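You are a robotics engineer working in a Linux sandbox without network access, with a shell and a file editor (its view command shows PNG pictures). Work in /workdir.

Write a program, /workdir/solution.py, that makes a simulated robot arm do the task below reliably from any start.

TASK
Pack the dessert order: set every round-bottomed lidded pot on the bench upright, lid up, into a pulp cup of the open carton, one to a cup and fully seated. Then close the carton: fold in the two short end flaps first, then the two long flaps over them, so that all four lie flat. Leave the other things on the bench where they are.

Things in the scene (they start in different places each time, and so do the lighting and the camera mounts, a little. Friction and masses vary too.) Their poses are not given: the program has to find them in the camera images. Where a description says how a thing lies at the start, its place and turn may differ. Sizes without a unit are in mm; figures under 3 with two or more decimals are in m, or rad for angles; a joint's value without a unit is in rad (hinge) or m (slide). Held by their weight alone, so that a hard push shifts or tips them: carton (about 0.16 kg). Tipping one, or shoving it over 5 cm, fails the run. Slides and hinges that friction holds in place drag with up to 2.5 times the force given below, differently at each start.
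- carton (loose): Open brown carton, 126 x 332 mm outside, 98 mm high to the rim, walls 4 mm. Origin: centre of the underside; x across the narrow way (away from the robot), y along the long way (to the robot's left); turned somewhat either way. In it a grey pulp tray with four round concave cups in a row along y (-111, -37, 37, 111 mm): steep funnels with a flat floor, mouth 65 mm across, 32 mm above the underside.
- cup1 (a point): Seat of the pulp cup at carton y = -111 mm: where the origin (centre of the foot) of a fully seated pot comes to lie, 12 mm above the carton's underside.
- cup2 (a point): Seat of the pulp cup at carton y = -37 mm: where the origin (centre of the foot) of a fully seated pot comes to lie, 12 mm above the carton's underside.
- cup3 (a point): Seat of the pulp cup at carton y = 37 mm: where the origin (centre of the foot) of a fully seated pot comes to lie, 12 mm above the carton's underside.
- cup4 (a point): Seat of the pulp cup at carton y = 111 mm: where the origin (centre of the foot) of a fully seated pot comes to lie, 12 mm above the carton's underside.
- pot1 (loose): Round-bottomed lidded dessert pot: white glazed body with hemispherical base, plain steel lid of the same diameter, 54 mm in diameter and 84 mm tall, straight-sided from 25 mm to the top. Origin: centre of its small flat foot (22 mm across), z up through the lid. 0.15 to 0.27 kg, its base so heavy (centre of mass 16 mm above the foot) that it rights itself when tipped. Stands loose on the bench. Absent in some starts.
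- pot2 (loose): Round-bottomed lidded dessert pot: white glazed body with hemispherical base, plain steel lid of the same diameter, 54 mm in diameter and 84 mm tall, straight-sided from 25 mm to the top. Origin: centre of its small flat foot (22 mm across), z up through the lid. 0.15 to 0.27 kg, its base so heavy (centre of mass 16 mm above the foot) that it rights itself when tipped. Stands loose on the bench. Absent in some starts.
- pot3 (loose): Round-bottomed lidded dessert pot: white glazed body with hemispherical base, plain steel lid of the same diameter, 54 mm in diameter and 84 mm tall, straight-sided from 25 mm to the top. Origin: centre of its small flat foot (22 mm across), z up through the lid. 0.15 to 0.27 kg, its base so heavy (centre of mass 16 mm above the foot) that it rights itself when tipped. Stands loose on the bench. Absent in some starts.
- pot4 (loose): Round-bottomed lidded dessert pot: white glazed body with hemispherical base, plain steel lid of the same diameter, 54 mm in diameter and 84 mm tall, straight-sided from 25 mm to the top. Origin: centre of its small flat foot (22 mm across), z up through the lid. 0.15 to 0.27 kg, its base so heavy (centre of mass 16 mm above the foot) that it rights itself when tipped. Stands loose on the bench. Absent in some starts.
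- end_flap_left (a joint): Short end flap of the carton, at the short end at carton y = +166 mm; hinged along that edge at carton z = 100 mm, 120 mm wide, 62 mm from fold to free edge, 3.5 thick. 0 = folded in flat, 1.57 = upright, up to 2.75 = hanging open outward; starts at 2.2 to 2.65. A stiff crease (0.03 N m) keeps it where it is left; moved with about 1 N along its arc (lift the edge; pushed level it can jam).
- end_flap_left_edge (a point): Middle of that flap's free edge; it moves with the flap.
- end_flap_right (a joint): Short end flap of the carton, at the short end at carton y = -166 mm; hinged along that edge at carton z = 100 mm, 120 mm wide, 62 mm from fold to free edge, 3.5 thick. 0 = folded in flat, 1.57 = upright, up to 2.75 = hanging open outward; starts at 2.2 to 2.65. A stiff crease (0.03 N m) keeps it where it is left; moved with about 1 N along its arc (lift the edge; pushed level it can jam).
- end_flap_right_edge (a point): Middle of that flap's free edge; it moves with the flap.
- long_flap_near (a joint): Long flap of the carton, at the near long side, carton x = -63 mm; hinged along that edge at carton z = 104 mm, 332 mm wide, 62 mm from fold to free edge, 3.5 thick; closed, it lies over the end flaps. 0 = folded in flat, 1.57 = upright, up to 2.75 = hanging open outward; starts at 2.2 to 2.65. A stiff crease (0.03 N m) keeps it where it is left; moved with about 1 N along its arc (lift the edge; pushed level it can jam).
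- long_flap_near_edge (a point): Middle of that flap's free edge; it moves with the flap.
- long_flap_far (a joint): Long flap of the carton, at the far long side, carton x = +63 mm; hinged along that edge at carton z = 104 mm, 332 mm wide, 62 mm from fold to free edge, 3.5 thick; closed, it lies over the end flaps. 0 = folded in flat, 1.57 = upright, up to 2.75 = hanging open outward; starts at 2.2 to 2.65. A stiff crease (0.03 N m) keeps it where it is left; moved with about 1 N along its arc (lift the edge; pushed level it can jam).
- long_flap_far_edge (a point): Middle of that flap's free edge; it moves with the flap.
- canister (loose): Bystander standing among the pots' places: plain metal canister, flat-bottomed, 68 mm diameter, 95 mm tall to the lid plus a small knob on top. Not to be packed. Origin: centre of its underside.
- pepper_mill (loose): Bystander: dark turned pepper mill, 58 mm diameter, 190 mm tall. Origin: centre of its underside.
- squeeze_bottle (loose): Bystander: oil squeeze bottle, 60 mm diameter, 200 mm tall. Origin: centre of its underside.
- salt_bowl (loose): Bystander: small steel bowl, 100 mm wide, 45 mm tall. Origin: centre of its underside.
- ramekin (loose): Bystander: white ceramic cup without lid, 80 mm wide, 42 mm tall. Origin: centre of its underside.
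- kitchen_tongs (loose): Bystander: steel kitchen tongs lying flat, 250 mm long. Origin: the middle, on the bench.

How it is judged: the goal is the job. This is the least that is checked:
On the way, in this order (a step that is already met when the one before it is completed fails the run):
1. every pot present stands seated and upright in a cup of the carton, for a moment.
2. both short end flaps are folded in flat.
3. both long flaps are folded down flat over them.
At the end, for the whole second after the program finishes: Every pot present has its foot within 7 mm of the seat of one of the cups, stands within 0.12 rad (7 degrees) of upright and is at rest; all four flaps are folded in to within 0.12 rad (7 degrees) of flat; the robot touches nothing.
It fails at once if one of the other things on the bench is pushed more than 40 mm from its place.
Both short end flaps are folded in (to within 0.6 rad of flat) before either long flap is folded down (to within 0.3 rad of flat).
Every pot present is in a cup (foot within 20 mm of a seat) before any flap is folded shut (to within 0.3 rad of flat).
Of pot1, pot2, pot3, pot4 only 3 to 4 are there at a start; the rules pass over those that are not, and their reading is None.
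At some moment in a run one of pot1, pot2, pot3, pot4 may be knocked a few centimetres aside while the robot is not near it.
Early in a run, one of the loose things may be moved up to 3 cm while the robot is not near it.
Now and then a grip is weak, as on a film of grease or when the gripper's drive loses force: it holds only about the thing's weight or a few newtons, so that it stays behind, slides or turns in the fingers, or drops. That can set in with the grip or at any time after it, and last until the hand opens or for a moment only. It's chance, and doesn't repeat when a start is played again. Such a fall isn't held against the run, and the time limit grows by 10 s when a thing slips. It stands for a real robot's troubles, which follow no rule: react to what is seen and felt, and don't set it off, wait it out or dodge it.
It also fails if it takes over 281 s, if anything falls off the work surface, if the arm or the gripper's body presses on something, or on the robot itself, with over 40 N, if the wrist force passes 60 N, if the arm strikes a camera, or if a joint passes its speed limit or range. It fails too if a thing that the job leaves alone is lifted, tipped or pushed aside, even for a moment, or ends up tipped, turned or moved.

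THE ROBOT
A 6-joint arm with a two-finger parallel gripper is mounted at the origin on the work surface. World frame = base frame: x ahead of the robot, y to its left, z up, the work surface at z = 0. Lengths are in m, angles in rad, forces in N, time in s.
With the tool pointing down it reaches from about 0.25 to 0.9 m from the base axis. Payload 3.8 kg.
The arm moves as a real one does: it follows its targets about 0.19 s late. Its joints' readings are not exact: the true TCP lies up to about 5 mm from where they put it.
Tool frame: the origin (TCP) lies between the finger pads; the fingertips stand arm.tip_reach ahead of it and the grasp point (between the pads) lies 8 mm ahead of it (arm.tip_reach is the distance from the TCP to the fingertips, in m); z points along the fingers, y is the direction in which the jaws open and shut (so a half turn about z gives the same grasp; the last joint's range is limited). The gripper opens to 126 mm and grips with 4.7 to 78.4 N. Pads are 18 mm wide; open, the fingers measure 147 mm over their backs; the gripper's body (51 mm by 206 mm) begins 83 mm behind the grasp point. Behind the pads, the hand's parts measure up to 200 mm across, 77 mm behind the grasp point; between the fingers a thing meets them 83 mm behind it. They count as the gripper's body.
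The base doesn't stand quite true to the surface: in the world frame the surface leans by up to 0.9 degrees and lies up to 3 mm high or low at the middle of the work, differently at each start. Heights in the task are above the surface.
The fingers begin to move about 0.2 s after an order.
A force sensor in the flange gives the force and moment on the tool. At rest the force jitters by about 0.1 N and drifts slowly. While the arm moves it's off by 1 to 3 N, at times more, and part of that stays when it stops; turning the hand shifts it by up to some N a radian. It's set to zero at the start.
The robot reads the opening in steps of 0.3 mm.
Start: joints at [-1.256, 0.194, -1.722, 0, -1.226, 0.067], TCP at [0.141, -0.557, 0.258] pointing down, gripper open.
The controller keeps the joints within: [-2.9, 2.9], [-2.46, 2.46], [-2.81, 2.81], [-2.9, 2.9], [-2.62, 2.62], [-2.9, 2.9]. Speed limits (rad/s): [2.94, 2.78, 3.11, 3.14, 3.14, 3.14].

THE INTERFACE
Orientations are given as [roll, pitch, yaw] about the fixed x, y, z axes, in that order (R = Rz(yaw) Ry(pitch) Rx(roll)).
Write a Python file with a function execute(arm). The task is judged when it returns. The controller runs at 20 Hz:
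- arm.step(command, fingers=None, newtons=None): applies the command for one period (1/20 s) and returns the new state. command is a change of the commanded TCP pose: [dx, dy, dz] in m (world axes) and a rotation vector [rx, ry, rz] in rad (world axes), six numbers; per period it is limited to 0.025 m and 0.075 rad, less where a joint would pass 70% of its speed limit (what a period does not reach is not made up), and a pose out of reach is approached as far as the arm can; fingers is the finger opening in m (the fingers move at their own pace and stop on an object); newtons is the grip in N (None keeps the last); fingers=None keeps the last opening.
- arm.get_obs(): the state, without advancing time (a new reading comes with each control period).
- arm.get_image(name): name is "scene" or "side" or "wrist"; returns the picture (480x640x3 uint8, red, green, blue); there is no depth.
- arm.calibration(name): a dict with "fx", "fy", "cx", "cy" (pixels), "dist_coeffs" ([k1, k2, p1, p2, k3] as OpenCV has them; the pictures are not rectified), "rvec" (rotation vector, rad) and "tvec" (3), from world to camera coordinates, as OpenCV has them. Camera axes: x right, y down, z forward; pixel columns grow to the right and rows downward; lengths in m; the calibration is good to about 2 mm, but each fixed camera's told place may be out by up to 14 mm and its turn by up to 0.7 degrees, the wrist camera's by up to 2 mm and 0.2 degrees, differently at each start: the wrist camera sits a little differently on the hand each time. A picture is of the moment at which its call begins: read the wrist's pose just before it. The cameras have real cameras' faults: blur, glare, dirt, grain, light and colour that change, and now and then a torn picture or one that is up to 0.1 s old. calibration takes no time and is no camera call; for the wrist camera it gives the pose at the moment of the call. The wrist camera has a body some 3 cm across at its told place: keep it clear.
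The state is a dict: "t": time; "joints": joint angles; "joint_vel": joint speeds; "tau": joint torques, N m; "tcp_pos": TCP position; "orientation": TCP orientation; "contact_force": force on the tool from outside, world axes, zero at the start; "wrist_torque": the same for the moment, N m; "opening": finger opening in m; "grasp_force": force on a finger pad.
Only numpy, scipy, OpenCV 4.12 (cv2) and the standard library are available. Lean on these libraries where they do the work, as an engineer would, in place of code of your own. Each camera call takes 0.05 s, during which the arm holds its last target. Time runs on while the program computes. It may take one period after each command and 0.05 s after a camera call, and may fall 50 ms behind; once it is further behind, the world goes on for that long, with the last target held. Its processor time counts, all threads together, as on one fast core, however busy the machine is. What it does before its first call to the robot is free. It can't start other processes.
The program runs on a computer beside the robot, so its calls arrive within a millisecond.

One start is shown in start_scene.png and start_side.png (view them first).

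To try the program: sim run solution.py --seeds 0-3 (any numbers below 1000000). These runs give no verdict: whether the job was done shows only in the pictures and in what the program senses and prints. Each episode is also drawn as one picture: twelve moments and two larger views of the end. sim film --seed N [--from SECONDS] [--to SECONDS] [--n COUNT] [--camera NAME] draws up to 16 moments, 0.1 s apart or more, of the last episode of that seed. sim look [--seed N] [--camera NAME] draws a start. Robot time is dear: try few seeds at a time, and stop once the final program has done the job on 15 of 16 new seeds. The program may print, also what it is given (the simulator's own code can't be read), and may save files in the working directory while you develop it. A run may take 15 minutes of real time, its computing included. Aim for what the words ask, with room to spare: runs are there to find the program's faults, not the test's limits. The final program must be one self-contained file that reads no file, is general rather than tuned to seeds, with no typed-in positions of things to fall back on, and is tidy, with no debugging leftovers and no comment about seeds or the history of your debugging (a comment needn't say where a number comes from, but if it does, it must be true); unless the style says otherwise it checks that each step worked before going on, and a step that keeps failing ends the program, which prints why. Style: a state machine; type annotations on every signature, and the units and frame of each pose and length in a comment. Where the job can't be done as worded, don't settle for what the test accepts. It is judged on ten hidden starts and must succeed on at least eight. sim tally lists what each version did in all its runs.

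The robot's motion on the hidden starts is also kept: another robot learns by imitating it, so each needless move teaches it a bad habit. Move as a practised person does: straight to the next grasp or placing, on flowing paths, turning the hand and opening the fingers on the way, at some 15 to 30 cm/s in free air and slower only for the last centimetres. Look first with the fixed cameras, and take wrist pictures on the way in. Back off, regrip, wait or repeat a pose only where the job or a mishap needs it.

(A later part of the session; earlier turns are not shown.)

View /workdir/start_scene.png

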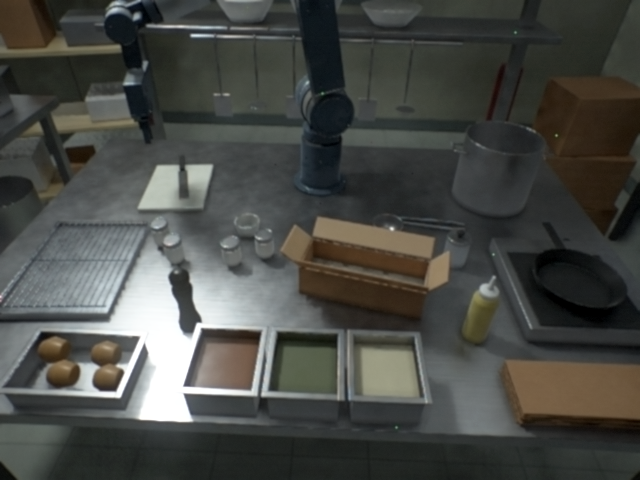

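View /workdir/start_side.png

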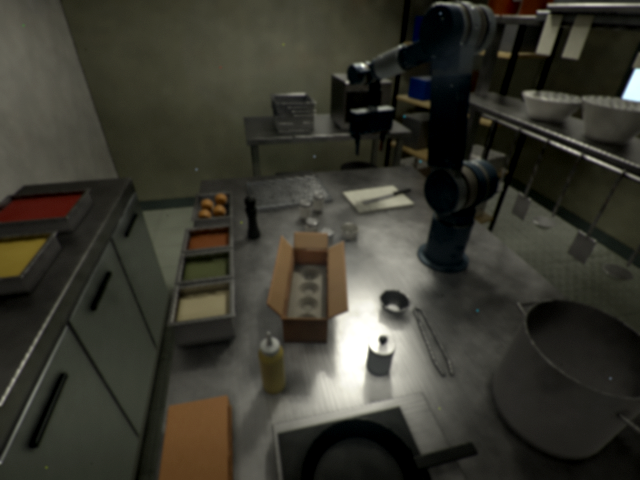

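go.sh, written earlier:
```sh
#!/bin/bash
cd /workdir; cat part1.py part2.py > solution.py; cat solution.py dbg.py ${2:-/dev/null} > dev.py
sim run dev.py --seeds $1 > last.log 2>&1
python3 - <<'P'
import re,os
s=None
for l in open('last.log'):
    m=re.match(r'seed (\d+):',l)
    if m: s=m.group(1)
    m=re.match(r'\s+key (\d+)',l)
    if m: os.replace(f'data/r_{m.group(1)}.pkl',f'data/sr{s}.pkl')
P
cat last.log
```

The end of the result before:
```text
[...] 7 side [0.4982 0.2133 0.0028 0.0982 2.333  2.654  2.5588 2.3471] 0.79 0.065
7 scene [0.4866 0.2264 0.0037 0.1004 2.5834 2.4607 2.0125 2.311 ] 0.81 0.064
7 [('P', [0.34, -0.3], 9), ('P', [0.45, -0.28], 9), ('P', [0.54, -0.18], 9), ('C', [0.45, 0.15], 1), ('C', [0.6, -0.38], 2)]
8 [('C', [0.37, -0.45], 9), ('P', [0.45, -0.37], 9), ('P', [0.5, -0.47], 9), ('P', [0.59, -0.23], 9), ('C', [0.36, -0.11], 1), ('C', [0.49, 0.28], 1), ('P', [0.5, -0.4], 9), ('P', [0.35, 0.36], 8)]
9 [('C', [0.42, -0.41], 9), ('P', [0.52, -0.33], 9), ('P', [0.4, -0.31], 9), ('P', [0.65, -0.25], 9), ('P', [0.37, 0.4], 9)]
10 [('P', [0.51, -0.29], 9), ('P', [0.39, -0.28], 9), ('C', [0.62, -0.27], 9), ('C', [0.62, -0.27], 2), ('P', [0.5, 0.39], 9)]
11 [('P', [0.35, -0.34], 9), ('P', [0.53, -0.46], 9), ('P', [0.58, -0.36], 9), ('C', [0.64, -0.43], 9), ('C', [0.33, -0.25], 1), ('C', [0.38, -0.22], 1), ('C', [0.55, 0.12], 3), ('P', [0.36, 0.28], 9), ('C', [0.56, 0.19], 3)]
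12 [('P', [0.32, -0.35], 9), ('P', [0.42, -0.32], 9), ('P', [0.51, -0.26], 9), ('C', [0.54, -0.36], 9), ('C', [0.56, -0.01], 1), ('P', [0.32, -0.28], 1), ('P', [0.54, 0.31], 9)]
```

```bash
cd /workdir && cat part1.py
```

```bash
cd /workdir && sed -n 1,420p part2.py
```

```bash
cd /workdir && sed -n '421,$p' part2.py; cat go.sh dbg.py inj1.py ed.py
```

```text
"""Pack the dessert pots into the carton and fold its four flaps shut.

Units: m, rad, N and s; picture coordinates are pixels (px). Frames:
  world   the robot's base: x ahead, y left, z up.
  carton  origin in the middle of its underside: x across, y along, z up.
  tool    origin at the TCP: z along the fingers, y along the jaws' travel.
The tool always points down, so its pose is a world position and a yaw about world z.
"""
from __future__ import annotations

from collections import deque
from dataclasses import dataclass, field
from enum import Enum, auto
from functools import lru_cache, partial
from typing import Any, Callable

import cv2
import numpy as np
from scipy.spatial.transform import Rotation

cv2.setNumThreads(1)
Array = np.ndarray

# Things on the bench: sizes in m, heights above the bench.
POT_RADIUS, POT_HEIGHT = 0.027, 0.084
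BALL_HEIGHT = 0.025                      # centre of a pot's round base, about which it leans
LID_GROOVE = 0.0222                      # radius of the dark line inside a lid's rim
CANISTER_RADIUS, CANISTER_HEIGHT = 0.034, 0.095
KNOB_RADIUS, KNOB_HEIGHT = 0.012, 0.107  # the canister's knob, and the height of its middle
TALL_RADIUS, TALL_HEIGHT = 0.030, 0.200  # covers both the mill and the bottle
FEWEST_POTS, MOST_POTS = 3, 4

# The carton: m, carton frame.
CARTON_HALF = np.array([0.063, 0.166])
RIM_HEIGHT, SEAT_HEIGHT = 0.098, 0.012
CUP_Y = (-0.111, -0.037, 0.037, 0.111)
FLAP_LENGTH, FLAP_THICKNESS = 0.062, 0.0035
FLAP_OPEN = 2.42                         # rad, middle of the range the flaps start in

# The robot: m; reach is measured from the base axis, the rest is in the tool frame.
REACH = (0.25, 0.90)
TIP_AHEAD = 0.019
PAD_HALF_WIDTH, FINGER_THICKNESS = 0.009, 0.0105
BODY_HALF = np.array([0.0255, 0.103])
BODY_BEHIND = 0.069                      # the lowest of the hand's wide parts
BODY_ROW = 356                           # px: the hand hides the wrist picture below this row


@dataclass(frozen=True)
class Flap:
    """A flap's hinge; lengths in m, carton frame."""
    name: str
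    outward: tuple[float, float]         # level unit vector from the carton's middle
    offset: float                        # of the hinge along `outward`
    height: float                        # of the hinge
    half_width: float


FLAPS = (Flap("right end flap", (0.0, -1.0), 0.166, 0.100, 0.060),
         Flap("left end flap", (0.0, 1.0), 0.166, 0.100, 0.060),
         Flap("near long flap", (-1.0, 0.0), 0.063, 0.104, 0.166),
         Flap("far long flap", (1.0, 0.0), 0.063, 0.104, 0.166))


def turn(yaw: float) -> Array:
    """Rotation matrix (3 x 3) for `yaw` rad about z."""
    c, s = np.cos(yaw), np.sin(yaw)
    return np.array([[c, -s, 0.0], [s, c, 0.0], [0.0, 0.0, 1.0]])


def wrap(angle: Any) -> Any:
    """The same angle (rad) within -pi..pi."""
    return (angle + np.pi) % (2 * np.pi) - np.pi


def circle(count: int) -> Array:
    """`count` unit vectors (count x 2), evenly spread."""
    angles = np.arange(count) * 2 * np.pi / count
    return np.c_[np.cos(angles), np.sin(angles)]


def lift(xy: Array, z: Any) -> Array:
    """Points (... x 2) with the height z appended; m."""
    return np.concatenate([xy, np.broadcast_to(z, xy.shape[:-1])[..., None]], axis=-1)


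def gap(a: Array, b: Array) -> float:
    """Level distance (m) between two points of one frame."""
    return float(np.hypot(a[0] - b[0], a[1] - b[1]))


# ---------------------------------------------------------------- pictures

@lru_cache(maxsize=None)
def undistortion(matrix: tuple[float, ...], lens: tuple[float, ...]) -> tuple[Array, Array]:
    """Lookup tables that turn a camera's pictures into pinhole pictures."""
    k = np.reshape(matrix, (3, 3))
    return cv2.initUndistortRectifyMap(k, np.array(lens), None, k, (640, 480), cv2.CV_16SC2)


def sample(image: Array, pixels: Array) -> Array:
    """Values of a one-channel float picture at `pixels` (... x 2, px); 0 outside it."""
    count = pixels.size // 2
    grid = np.zeros((count // 256 + 1, 256, 2), np.float32)          # remap wants a picture-like shape
    grid.reshape(-1, 2)[:count] = pixels.reshape(-1, 2)
    return cv2.remap(image, grid, None, cv2.INTER_LINEAR).ravel()[:count].reshape(pixels.shape[:-1])


def peaks(score: Array, floor: float, spacing: int) -> Array:
    """(row, column) of the local maxima of a map that exceed `floor`, best first."""
    tops = (score >= cv2.dilate(score, np.ones((spacing, spacing), np.uint8))) & (score > floor)
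    return np.argwhere(tops)[np.argsort(-score[tops])]


def edge_field(shade: Array, faint: float) -> tuple[Array, Array]:
    """Cosine and sine of twice the gradient's direction, fading out below `faint` per px."""
    gx = cv2.Sobel(shade, -1, 1, 0, scale=1 / 8)
    gy = cv2.Sobel(shade, -1, 0, 1, scale=1 / 8)
    power = gx * gx + gy * gy + faint ** 2
    return (gx * gx - gy * gy) / power, 2 * gx * gy / power


class View:
    """An undistorted picture with its camera's pose in the world frame."""

    def __init__(self, image: Array, calibration: dict[str, Any], time: float) -> None:
        k = np.array([[calibration["fx"], 0, calibration["cx"]],
                      [0, calibration["fy"], calibration["cy"]], [0, 0, 1.0]])
        rotation = Rotation.from_rotvec(calibration["rvec"]).as_matrix()
        tables = undistortion(tuple(k.flat), tuple(calibration["dist_coeffs"]))
        rgb = cv2.remap(image, *tables, cv2.INTER_LINEAR).astype(np.float32)
        self.time = time                                             # s
        self.eye = -rotation.T @ calibration["tvec"]                 # m, world
        self.matrix = k @ np.c_[rotation, calibration["tvec"]]       # world m to px
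        self.shade = np.log(cv2.cvtColor(rgb, cv2.COLOR_RGB2GRAY) + 20)
        red, green, blue = (np.log(c + 12) for c in cv2.split(cv2.GaussianBlur(rgb, (0, 0), 1.0)))
        self.warmth, self.redness = red - blue, red - green
        for chroma in (self.warmth, self.redness):                   # the bench is grey
            chroma -= np.percentile(chroma[:BODY_ROW:8, ::8], 35)
        self.warmth -= np.clip(1.5 * (blue - np.log(200)), 0, None)  # glare is white, however warm it looks
        self.clear = np.ones(self.shade.shape, np.float32)           # 0 where something is in the way

    def project(self, points: Array) -> Array:
        """Pixels (... x 2) of world points (... x 3, m)."""
        h = points @ self.matrix[:, :3].T + self.matrix[:, 3]
        return h[..., :2] / np.maximum(h[..., 2:], 1e-3)

    def on_level(self, pixels: Array, z: float) -> Array:
        """World points (n x 3, m) where the pixels' rays reach the height z."""
        rays = np.linalg.solve(self.matrix[:, :3], lift(pixels, 1.0).T).T
        return self.eye + rays * (z - self.eye[2]) / rays[:, 2:]

    def hide(self, points: Array) -> None:
        """Mark what lies behind the hull of world points (n x 3, m) as not seen."""
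        cv2.fillConvexPoly(self.clear, cv2.convexHull(self.project(points).astype(np.int32)), 0)

    def sees(self, points: Array) -> Array:
        """Whether world points (... x 3, m) are in the picture and not hidden."""
        return sample(self.clear, self.project(points)) > 0.99

    def hide_fingers(self, tcp: Array, axes: Array, opening: float) -> None:
        """Hide the fingers; `tcp` (m) and `axes` (3 x 3) are the tool's pose in the world."""
        pad = [(x, y, z) for x in (-0.011, 0.011) for y in (-0.002, 0.012) for z in (0.021, -0.03)]
        root = [(x, y, z) for x in (-0.013, 0.013)
                for y, z in ((0, -0.025), (0.02, -0.025), (0, -0.07), (0.04, -0.07))]
        for part in (pad, root):
            for side in (-1, 1):
                self.hide(tcp + ((np.array(part) + (0, opening / 2, 0)) * (1, side, 1)) @ axes.T)


# ---------------------------------------------------------------- lids, canister, tall things

@dataclass
class Sighting:
    """A round top in one wrist picture; m, world frame."""
    eye: Array                           # the camera
    centre: Array                        # placed along its ray by its apparent size
    time: float                          # s
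    score: float = 0.0                   # how well marked the ring is
    shown: float = 1.0                   # the share of the ring that is in view
    odds: float = 0.0                    # log odds of its being a pot's lid

    def at_height(self, z: float) -> Array:
        """The point (m, world) of the ray at height z."""
        return self.eye + (self.centre - self.eye) * (z - self.eye[2]) / (self.centre[2] - self.eye[2])


RAYS = circle(64)
RING_STEP = 0.0004                       # m between the radii that are sampled


LEVEL = np.eye(3)[:2]                    # two unit vectors that span a level plane


def trace_ring(view: View, guess: Array, radius: float, play: float, groove: bool,
               plane: Array = LEVEL) -> Sighting | None:
    """Fit a circle (a lid's groove, or else any edge) within `play` m of `guess` (m, world)."""
    span = round(1.5 * play / RING_STEP) + 14
    radii = radius + np.arange(-span, span + 1) * RING_STEP
    points = guess + (RAYS @ plane)[:, None] * radii[:, None]
    pixels = view.project(points)
    seen = sample(view.clear, pixels)[:, span - 8:span + 9].min(axis=1) > 0.99
    if seen.mean() < 0.5:
        return None
    rays, shade = RAYS[seen], sample(view.shade, pixels)[seen]
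    inner, outer = np.roll(shade, 4, axis=1), np.roll(shade, -4, axis=1)
    depth = np.minimum(inner, outer) - shade if groove else np.abs(inner - outer) - 0.03
    depth[:, :4] = depth[:, -4:] = 0
    evidence = np.tanh(np.maximum(depth, 0) / 0.03)
    if groove:                                                       # with the bright bead 2 mm outside it
        bead = shade - np.maximum(np.roll(shade, 5, axis=1), np.roll(shade, -5, axis=1))
        evidence[:, :-10] += 0.5 * np.tanh(np.maximum(bead[:, 5:-5], 0) / 0.03)

    reach = play / RING_STEP
    shifts = np.arange(-reach, reach + 0.1, 1.5)
    trials = np.stack(np.meshgrid(shifts, shifts, np.arange(-3, 3.1, 1.5)), -1).reshape(-1, 3)
    design, rows = lift(rays, 1.0), np.arange(len(rays))
    columns = np.clip(np.rint(trials @ design.T).astype(int) + span, 0, 2 * span)
    fit = trials[evidence[rows, columns].mean(axis=1).argmax()]
    offsets = np.arange(-span, span + 1)
    for _ in range(3):
        weight = evidence * np.exp(-0.5 * ((offsets - (design @ fit)[:, None]) / 2) ** 2)
        total = weight.sum(axis=1) + 1e-6
        root = np.sqrt(total)
        fit = np.linalg.lstsq(design * root[:, None], weight @ offsets / root, rcond=None)[0]
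    columns = np.clip(np.rint(design @ fit).astype(int) + span, 0, 2 * span)
    centre = guess + fit[:2] @ plane * RING_STEP
    centre = view.eye + (centre - view.eye) * radius / (radius + fit[2] * RING_STEP)
    return Sighting(view.eye, centre, view.time, float(evidence[rows, columns].mean()), float(seen.mean()))


def ring_kernels(radius: float) -> tuple[Array, Array]:
    """Filters that make `edge_field` respond to a circle of `radius` px."""
    y, x = np.mgrid[-30:31, -30:31]
    band = np.exp(-((np.hypot(x, y) - radius) / 2.5) ** 4)
    phase = band / band.sum() * np.exp(2j * np.arctan2(y, x))
    return phase.real.astype(np.float32), phase.imag.astype(np.float32)


PLAN_STEP = 0.0011                       # m per px of a picture redrawn as a plan
LID_KERNELS = ring_kernels(0.0245 / PLAN_STEP)


def shade_across(view: View, ring: Sighting, plane: Array = LEVEL) -> Array:
    """Shade along each visible ray of a top, one column per mm out to 29 mm."""
    points = ring.centre + (RAYS @ plane)[:, None] * np.arange(30)[:, None] * 0.001
    return sample(view.shade, view.project(points))[view.sees(points[:, -8:]).all(axis=1)]


def trace_lid(view: View, guess: Array, play: float = 0.003, plane: Array = LEVEL) -> Sighting | None:
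    """Fit a lid near `guess` (m, world) and rate it: a bright bead around an even, calm middle."""
    ring = trace_ring(view, guess, LID_GROOVE, play, True, plane)
    if ring is None or len(shade := shade_across(view, ring, plane)) < 20:
        return None
    bead = shade[:, 23:27].max(axis=1) - np.maximum(shade[:, 21:24].min(axis=1), shade[:, 26:].min(axis=1))
    ripple = np.abs(np.diff(shade, axis=1))
    busy_rim = np.tanh(np.maximum(ripple[:, 20:28].mean(axis=1) - ripple[:, 4:18].mean(axis=1), 0) / 0.02)
    uneven = min(np.ptp(np.median(shade[:, :20], axis=0)), 0.3)
    blotchy = np.abs(np.diff(shade[:, 3:18].reshape(-1, 5, 3).mean(axis=2))).mean()
    ring.odds = float(3.6 * ring.score + 13 * np.mean(bead > 0.02) + 6.7 * busy_rim.mean() - 25 * uneven
                      - 120 * max(blotchy - 0.025, 0) - 10.6)
    return ring


def is_canister(view: View, ring: Sighting | None) -> bool:
    """Whether a ring is well marked and has a dark knob in it."""
    if ring is None or ring.score < 0.6 or len(shade := shade_across(view, ring)) < 40:
        return False
    return bool(np.percentile(shade[:, 16:], 25) - np.percentile(shade[:, :9], 75) > 0.1)


def find_tops(view: View) -> tuple[list[Sighting], list[Sighting]]:
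    """The rings in a wrist picture that may be pots' lids, and those that are the canister's."""
    corners = view.on_level(np.array([[0, 0], [640, 0], [0, BODY_ROW], [640, BODY_ROW]]), POT_HEIGHT)
    ahead = corners[1] - corners[0]
    axes = turn(np.arctan2(ahead[1], ahead[0]))
    low, high = (corners @ axes).min(axis=0), (corners @ axes).max(axis=0)
    to_world = np.c_[axes[:, :2] * PLAN_STEP, axes @ low]            # plan px to world m
    warp = partial(cv2.warpPerspective, M=view.matrix @ np.r_[to_world, [[0, 0, 1]]],
                   dsize=tuple(((high - low)[:2] / PLAN_STEP).astype(int) + 1),
                   flags=cv2.INTER_LINEAR | cv2.WARP_INVERSE_MAP)
    plan = cv2.GaussianBlur(warp(view.shade), (0, 0), 0.6)
    clear = cv2.erode(warp(view.clear), np.ones((5, 5), np.uint8))

    score = sum(cv2.filter2D(part * clear, -1, kernel, borderType=cv2.BORDER_CONSTANT)
                for part, kernel in zip(edge_field(plan, 0.02), LID_KERNELS))
    lids = [trace_lid(view, to_world @ (column, row, 1)) for row, column in peaks(score, 0.22, 25)[:10]]

    around = cv2.erode(cv2.blur(plan, (5, 5)), cv2.circle(np.zeros((41, 41), np.uint8), (20, 20), 19, 1))
    canisters = []
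    for row, column in peaks((around - cv2.blur(plan, (15, 15))) * clear, 0.03, 25)[:3]:
        knob = Sighting(view.eye, to_world @ (column, row, 1), view.time).at_height(KNOB_HEIGHT)
        canisters.append(trace_ring(view, lift(knob[:2], CANISTER_HEIGHT), CANISTER_RADIUS, 0.005, False))
    return list(filter(None, lids)), [top for top in canisters if is_canister(view, top)]


def bench_grid(centre: Array, half: float, step: float) -> Array:
    """A square grid (n x n x 2) of places around `centre`; m, world frame."""
    ticks = np.arange(-half, half + step / 2, step)
    return centre[:2] + np.stack(np.meshgrid(ticks, ticks), axis=-1)


def reachable(xy: Array) -> Array:
    """Whether places (... x 2; m, world) are ahead of the robot and in its reach."""
    distance = np.linalg.norm(xy, axis=-1)
    return (distance > REACH[0]) & (distance < REACH[1]) & (xy[..., 0] > 0)


def sight_axes(view: View, xy: Array) -> tuple[Array, Array]:
    """Level unit vectors along and across the line of sight to places (... x 2; m, world)."""
    along = xy - view.eye[:2]
    along /= np.linalg.norm(along, axis=-1, keepdims=True) + 1e-9
    return along, along[..., ::-1] * (-1, 1)


def pot_likeness(view: View, grid: Array) -> Array:
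    """How well a pot's outline standing at each place of `grid` fits a fixed camera's edges."""
    cos2, sin2 = edge_field(cv2.GaussianBlur(view.shade, (0, 0), 0.7), 0.015)
    along, across = sight_axes(view, grid)

    def pixels(angle: float, z: float, radius: float = POT_RADIUS) -> Array:
        return view.project(lift(grid + radius * (np.sin(angle) * along + np.cos(angle) * across), z))

    arc = np.linspace(0.5, np.pi - 0.5, 6)
    parts = [[pixels(side, z) for z in np.linspace(0.025, 0.08, 6)] for side in (0, np.pi)]
    parts += [[pixels(a, POT_HEIGHT) for a in arc], [pixels(-a, 0.067) for a in arc],
              [pixels(-a, 0.012, 0.024) for a in arc]]
    scores = []
    for part in parts:
        line = np.stack(part, axis=-2)
        tangent = np.gradient(line, axis=-2)
        twice = 2 * np.arctan2(tangent[..., 1], tangent[..., 0])
        scores.append(-(sample(cos2, line) * np.cos(twice) + sample(sin2, line) * np.sin(twice)).mean(-1))
    return np.sort(scores, axis=0)[:4].mean(axis=0)


def tall_likeness(view: View, grid: Array, tone: Array, height: float) -> Array:
    """How much a column `height` m tall at each place of `grid` stands out in the map `tone`."""
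    along, across = sight_axes(view, grid)
    arc = np.linspace(0.4, np.pi - 0.4, 5)
    probes = [(-a, 0.005, 0.023, 0.035) for a in arc]                # angle, z, inner and outer radius
    probes += [(a, height - 0.015, 0.010, 0.034) for a in arc[1:4]]
    probes += [(a, z, 0.014, 0.036) for a in (0, np.pi) for z in np.linspace(0.04, height - 0.02, 4)]
    angle, z, inner, outer = np.array(probes).T
    radial = np.sin(angle)[:, None] * along[..., None, :] + np.cos(angle)[:, None] * across[..., None, :]
    inside, outside = (view.project(lift(grid[..., None, :] + radial * radius[:, None], z))
                       for radius in (inner, outer))
    seen = sample(view.clear, inside) * sample(view.clear, outside) > 0.99
    return (np.tanh((sample(tone, inside) - sample(tone, outside)) / 0.4) * seen).mean(axis=-1)


def tall_tones(view: View) -> tuple[tuple[Array, float], ...]:
    """For the dark mill and the bottle's yellow body: a map it is bright in, and its height (m)."""
    return (-view.shade, 0.19), (view.warmth - 2 * view.redness, 0.15)


# ---------------------------------------------------------------- the carton

BOX = np.array([(x, y, z) for x in (-1, 1) for y in (-1, 1) for z in (-1, 1)], float)


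@dataclass
class Carton:
    """`state`: x, y, z of the origin (m, world), yaw (rad), then the angles of FLAPS (rad)."""
    state: Array

    @property
    def yaw(self) -> float:
        return float(self.state[3])

    @property
    def angles(self) -> Array:
        return self.state[4:]

    def to_world(self, points: Any) -> Array:
        """World points of carton points (... x 3); m."""
        return np.asarray(points) @ turn(self.yaw).T + self.state[:3]

    def from_world(self, points: Array) -> Array:
        """Carton points of world points (... x 3); m."""
        return (points - self.state[:3]) @ turn(self.yaw)

    def by_hinge(self, flap: Flap, out: Any, up: Any, along: Any = 0.0) -> Array:
        """World point(s) given outward of, above and along a hinge from its middle; m."""
        (x, y), out = flap.outward, out + flap.offset
        return self.to_world(np.stack(np.broadcast_arrays(out * x - along * y, out * y + along * x,
                                                          up + flap.height), axis=-1))

    def on_flap(self, index: int, radius: Any, along: Any = 0.0, above: Any = 0.0) -> Array:
        """World point(s) `radius` from a flap's hinge and `above` its mid-plane, outside up; m."""
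        c, s = np.cos(self.angles[index]), np.sin(self.angles[index])
        return self.by_hinge(FLAPS[index], above * s - radius * c, above * c + radius * s, along)

    def leaning_lid(self, cup: int, lean: Array) -> tuple[Array, Array]:
        """Centre (m, world) and plane of the lid of a pot in a cup, `lean` (x, y; m, carton) off its axis."""
        arm = POT_HEIGHT - BALL_HEIGHT
        axis = lift(lean, np.sqrt(max(arm ** 2 - lean @ lean, 0.03 ** 2)))
        across = np.cross((0.0, 1.0, 0.0), axis)
        plane = np.array([across, np.cross(axis, across)]) @ turn(self.yaw).T
        return (self.to_world(axis + (0.0, CUP_Y[cup], SEAT_HEIGHT + BALL_HEIGHT)),
                plane / np.linalg.norm(plane, axis=1, keepdims=True))

    def corners(self) -> Array:
        """Corners (5 x 8 x 3; m, world) of the four flaps and of the box."""
        flaps = [self.on_flap(i, (BOX[:, 0] + 1) * FLAP_LENGTH / 2, BOX[:, 1] * flap.half_width,
                              BOX[:, 2] * FLAP_THICKNESS / 2) for i, flap in enumerate(FLAPS)]
        box = self.to_world(lift(BOX[:, :2] * CARTON_HALF, (BOX[:, 2] + 1) * RIM_HEIGHT / 2))
        return np.array(flaps + [box])


def outline(view: View, carton: Carton, margin: float) -> tuple[Array, Array]:
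    """Visible points of the carton's silhouette, with `margin` px of background beside them.

    Returns their weights on the 40 corners (n x 40) and their outward normals (n x 2).
    """
    corners = carton.corners().reshape(-1, 3)
    pixels = view.project(corners).astype(np.float32)
    free = view.clear.copy()
    weights, normals = [np.zeros((0, 40))], [np.zeros((0, 2))]
    for first in range(0, 40, 8):
        hull = first + cv2.convexHull(pixels[first:first + 8], returnPoints=False)[:, 0]
        cv2.fillConvexPoly(free, np.rint(pixels[hull]).astype(np.int32), 0)
        for a, b in zip(hull, np.roll(hull, -1)):
            count, step = int(np.linalg.norm(corners[b] - corners[a]) / 0.007), pixels[b] - pixels[a]
            if count and step.any():
                rows = np.zeros((count, 40))
                rows[:, b] = (np.arange(count) + 0.5) / count
                rows[:, a] = 1 - rows[:, b]
                weights.append(rows)
                normals.append(np.tile((step[1], -step[0]) / np.linalg.norm(step), (count, 1)))
    weights, normals = np.concatenate(weights), np.concatenate(normals)
    at = view.project(weights @ corners)
    keep = ((sample(free, at + 2 * normals) > 0.99) & (sample(free, at + margin * normals) > 0.99)
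            & (sample(view.clear, at - margin * normals) > 0.99))
    return weights[keep], normals[keep]


def outline_motion(view: View, carton: Carton, weights: Array) -> tuple[Array, Array]:
    """Pixels (n x 2) of silhouette points and their derivatives (n x 2 x 8) by the state."""
    at = [view.project(weights @ Carton(carton.state + nudge).corners().reshape(-1, 3))
          for nudge in np.r_[np.zeros((1, 8)), 1e-4 * np.eye(8)]]
    return at[0], np.stack([(moved - at[0]) / 1e-4 for moved in at[1:]], axis=-1)


@dataclass
class CartonFit:
    carton: Carton
    spread: Array                        # standard deviation of each number of the state
    support: float                       # share of the visible outline that lies on an edge


def fit_carton(view: View, guess: Carton, doubt: Array, search: float) -> CartonFit | None:
    """Fit the silhouette to a picture's brown, starting within `search` m of `guess`.

    `doubt` is the standard deviation of each number of the guess's state.
    """
    brown = np.tanh(np.maximum(view.warmth, 0) / 0.6)
    metre = np.linalg.norm(view.matrix[0, :3]) * 0.8 / np.linalg.norm(guess.to_world((0, 0, 0.12)) - view.eye)
    carton = Carton(guess.state.copy())
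    weights, normals = outline(view, carton, 5)
    if len(weights) < 25:
        return None
    at, motion = outline_motion(view, carton, weights)
    shifts = bench_grid(np.zeros(2), search, 0.005).reshape(-1, 2)
    moved = at + np.einsum("nij,sj->sni", motion[..., :2], shifts)
    inside, outside = moved - 0.006 * metre * normals, moved + 0.006 * metre * normals
    seen = sample(view.clear, inside) * sample(view.clear, outside)
    contrast = ((sample(brown, inside) - sample(brown, outside)) * seen).mean(axis=1)
    carton.state[:2] += shifts[(contrast - 0.3 * np.linalg.norm(shifts, axis=1)).argmax()]

    for play in (0.016, 0.008, 0.004):
        span = max(round(play * metre), 3)
        weights, normals = outline(view, carton, span + 2)
        if len(weights) < 25:
            return None
        at, motion = outline_motion(view, carton, weights)
        offsets = np.arange(-span - 2, span + 2.1, 0.5)
        profile = sample(view.warmth, at[:, None] + offsets[:, None] * normals[:, None])
        drop, offsets = profile[:, :-6] - profile[:, 6:], offsets[3:-3]
        strength = drop.max(axis=1)
        crest = np.maximum(drop - 0.6 * strength[:, None], 1e-9)
        crest *= np.abs(offsets - offsets[drop.argmax(axis=1), None]) < 3
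        found, marked = crest @ offsets / crest.sum(axis=1), strength > 0.06
        slope = np.einsum("ni,nij->nj", normals, motion)
        change = np.zeros(8)
        for scale in (span / 2, span / 3, span / 5):
            trust = marked / (1 + ((found - slope @ change) / max(scale, 0.7)) ** 2) / 2.0 ** 2
            information = (slope.T * trust) @ slope + np.diag(doubt ** -2.0)
            change = np.linalg.solve(information,
                                     (slope.T * trust) @ found + (guess.state - carton.state) / doubt ** 2)
        carton.state += change
    support = float(np.mean(marked & (np.abs(found - slope @ change) < 1.5)))
    return CartonFit(carton, np.sqrt(np.diag(np.linalg.inv(information))), support)


def find_carton(view: View) -> CartonFit | None:
    """The open carton in a fixed camera's picture: the brown patch that it fits best."""
    step = 0.005
    grid = bench_grid(np.zeros(2), REACH[1], step)
    pixels = view.project(lift(grid, 0.09))
    brown = (sample(view.warmth, pixels) > 0.2) & (sample(view.redness, pixels) > 0.08) & reachable(grid)
    patches = cv2.morphologyEx(brown.astype(np.uint8), cv2.MORPH_OPEN, np.ones((3, 3), np.uint8))
    count, labels = cv2.connectedComponents(cv2.dilate(patches, np.ones((3, 3), np.uint8)))
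    doubt = np.array([0.05, 0.05, 0.002, 0.3, 0.15, 0.15, 0.15, 0.15])
    fits = []
    for label in range(1, count):
        patch = grid[labels == label]
        if len(patch) * step ** 2 > 2 * CARTON_HALF.prod():
            along = np.linalg.eigh(np.cov(patch.T))[1][:, 1]
            for twist in (-0.15, 0.0, 0.15):
                yaw = np.arctan(-along[0] / along[1]) + twist
                fit = fit_carton(view, Carton(np.r_[patch.mean(axis=0), 0, yaw, [FLAP_OPEN] * 4]), doubt, 0.05)
                fits.append(fit and fit_carton(view, fit.carton, doubt, 0.0))
    return max(filter(None, fits), key=lambda fit: fit.support, default=None)
```

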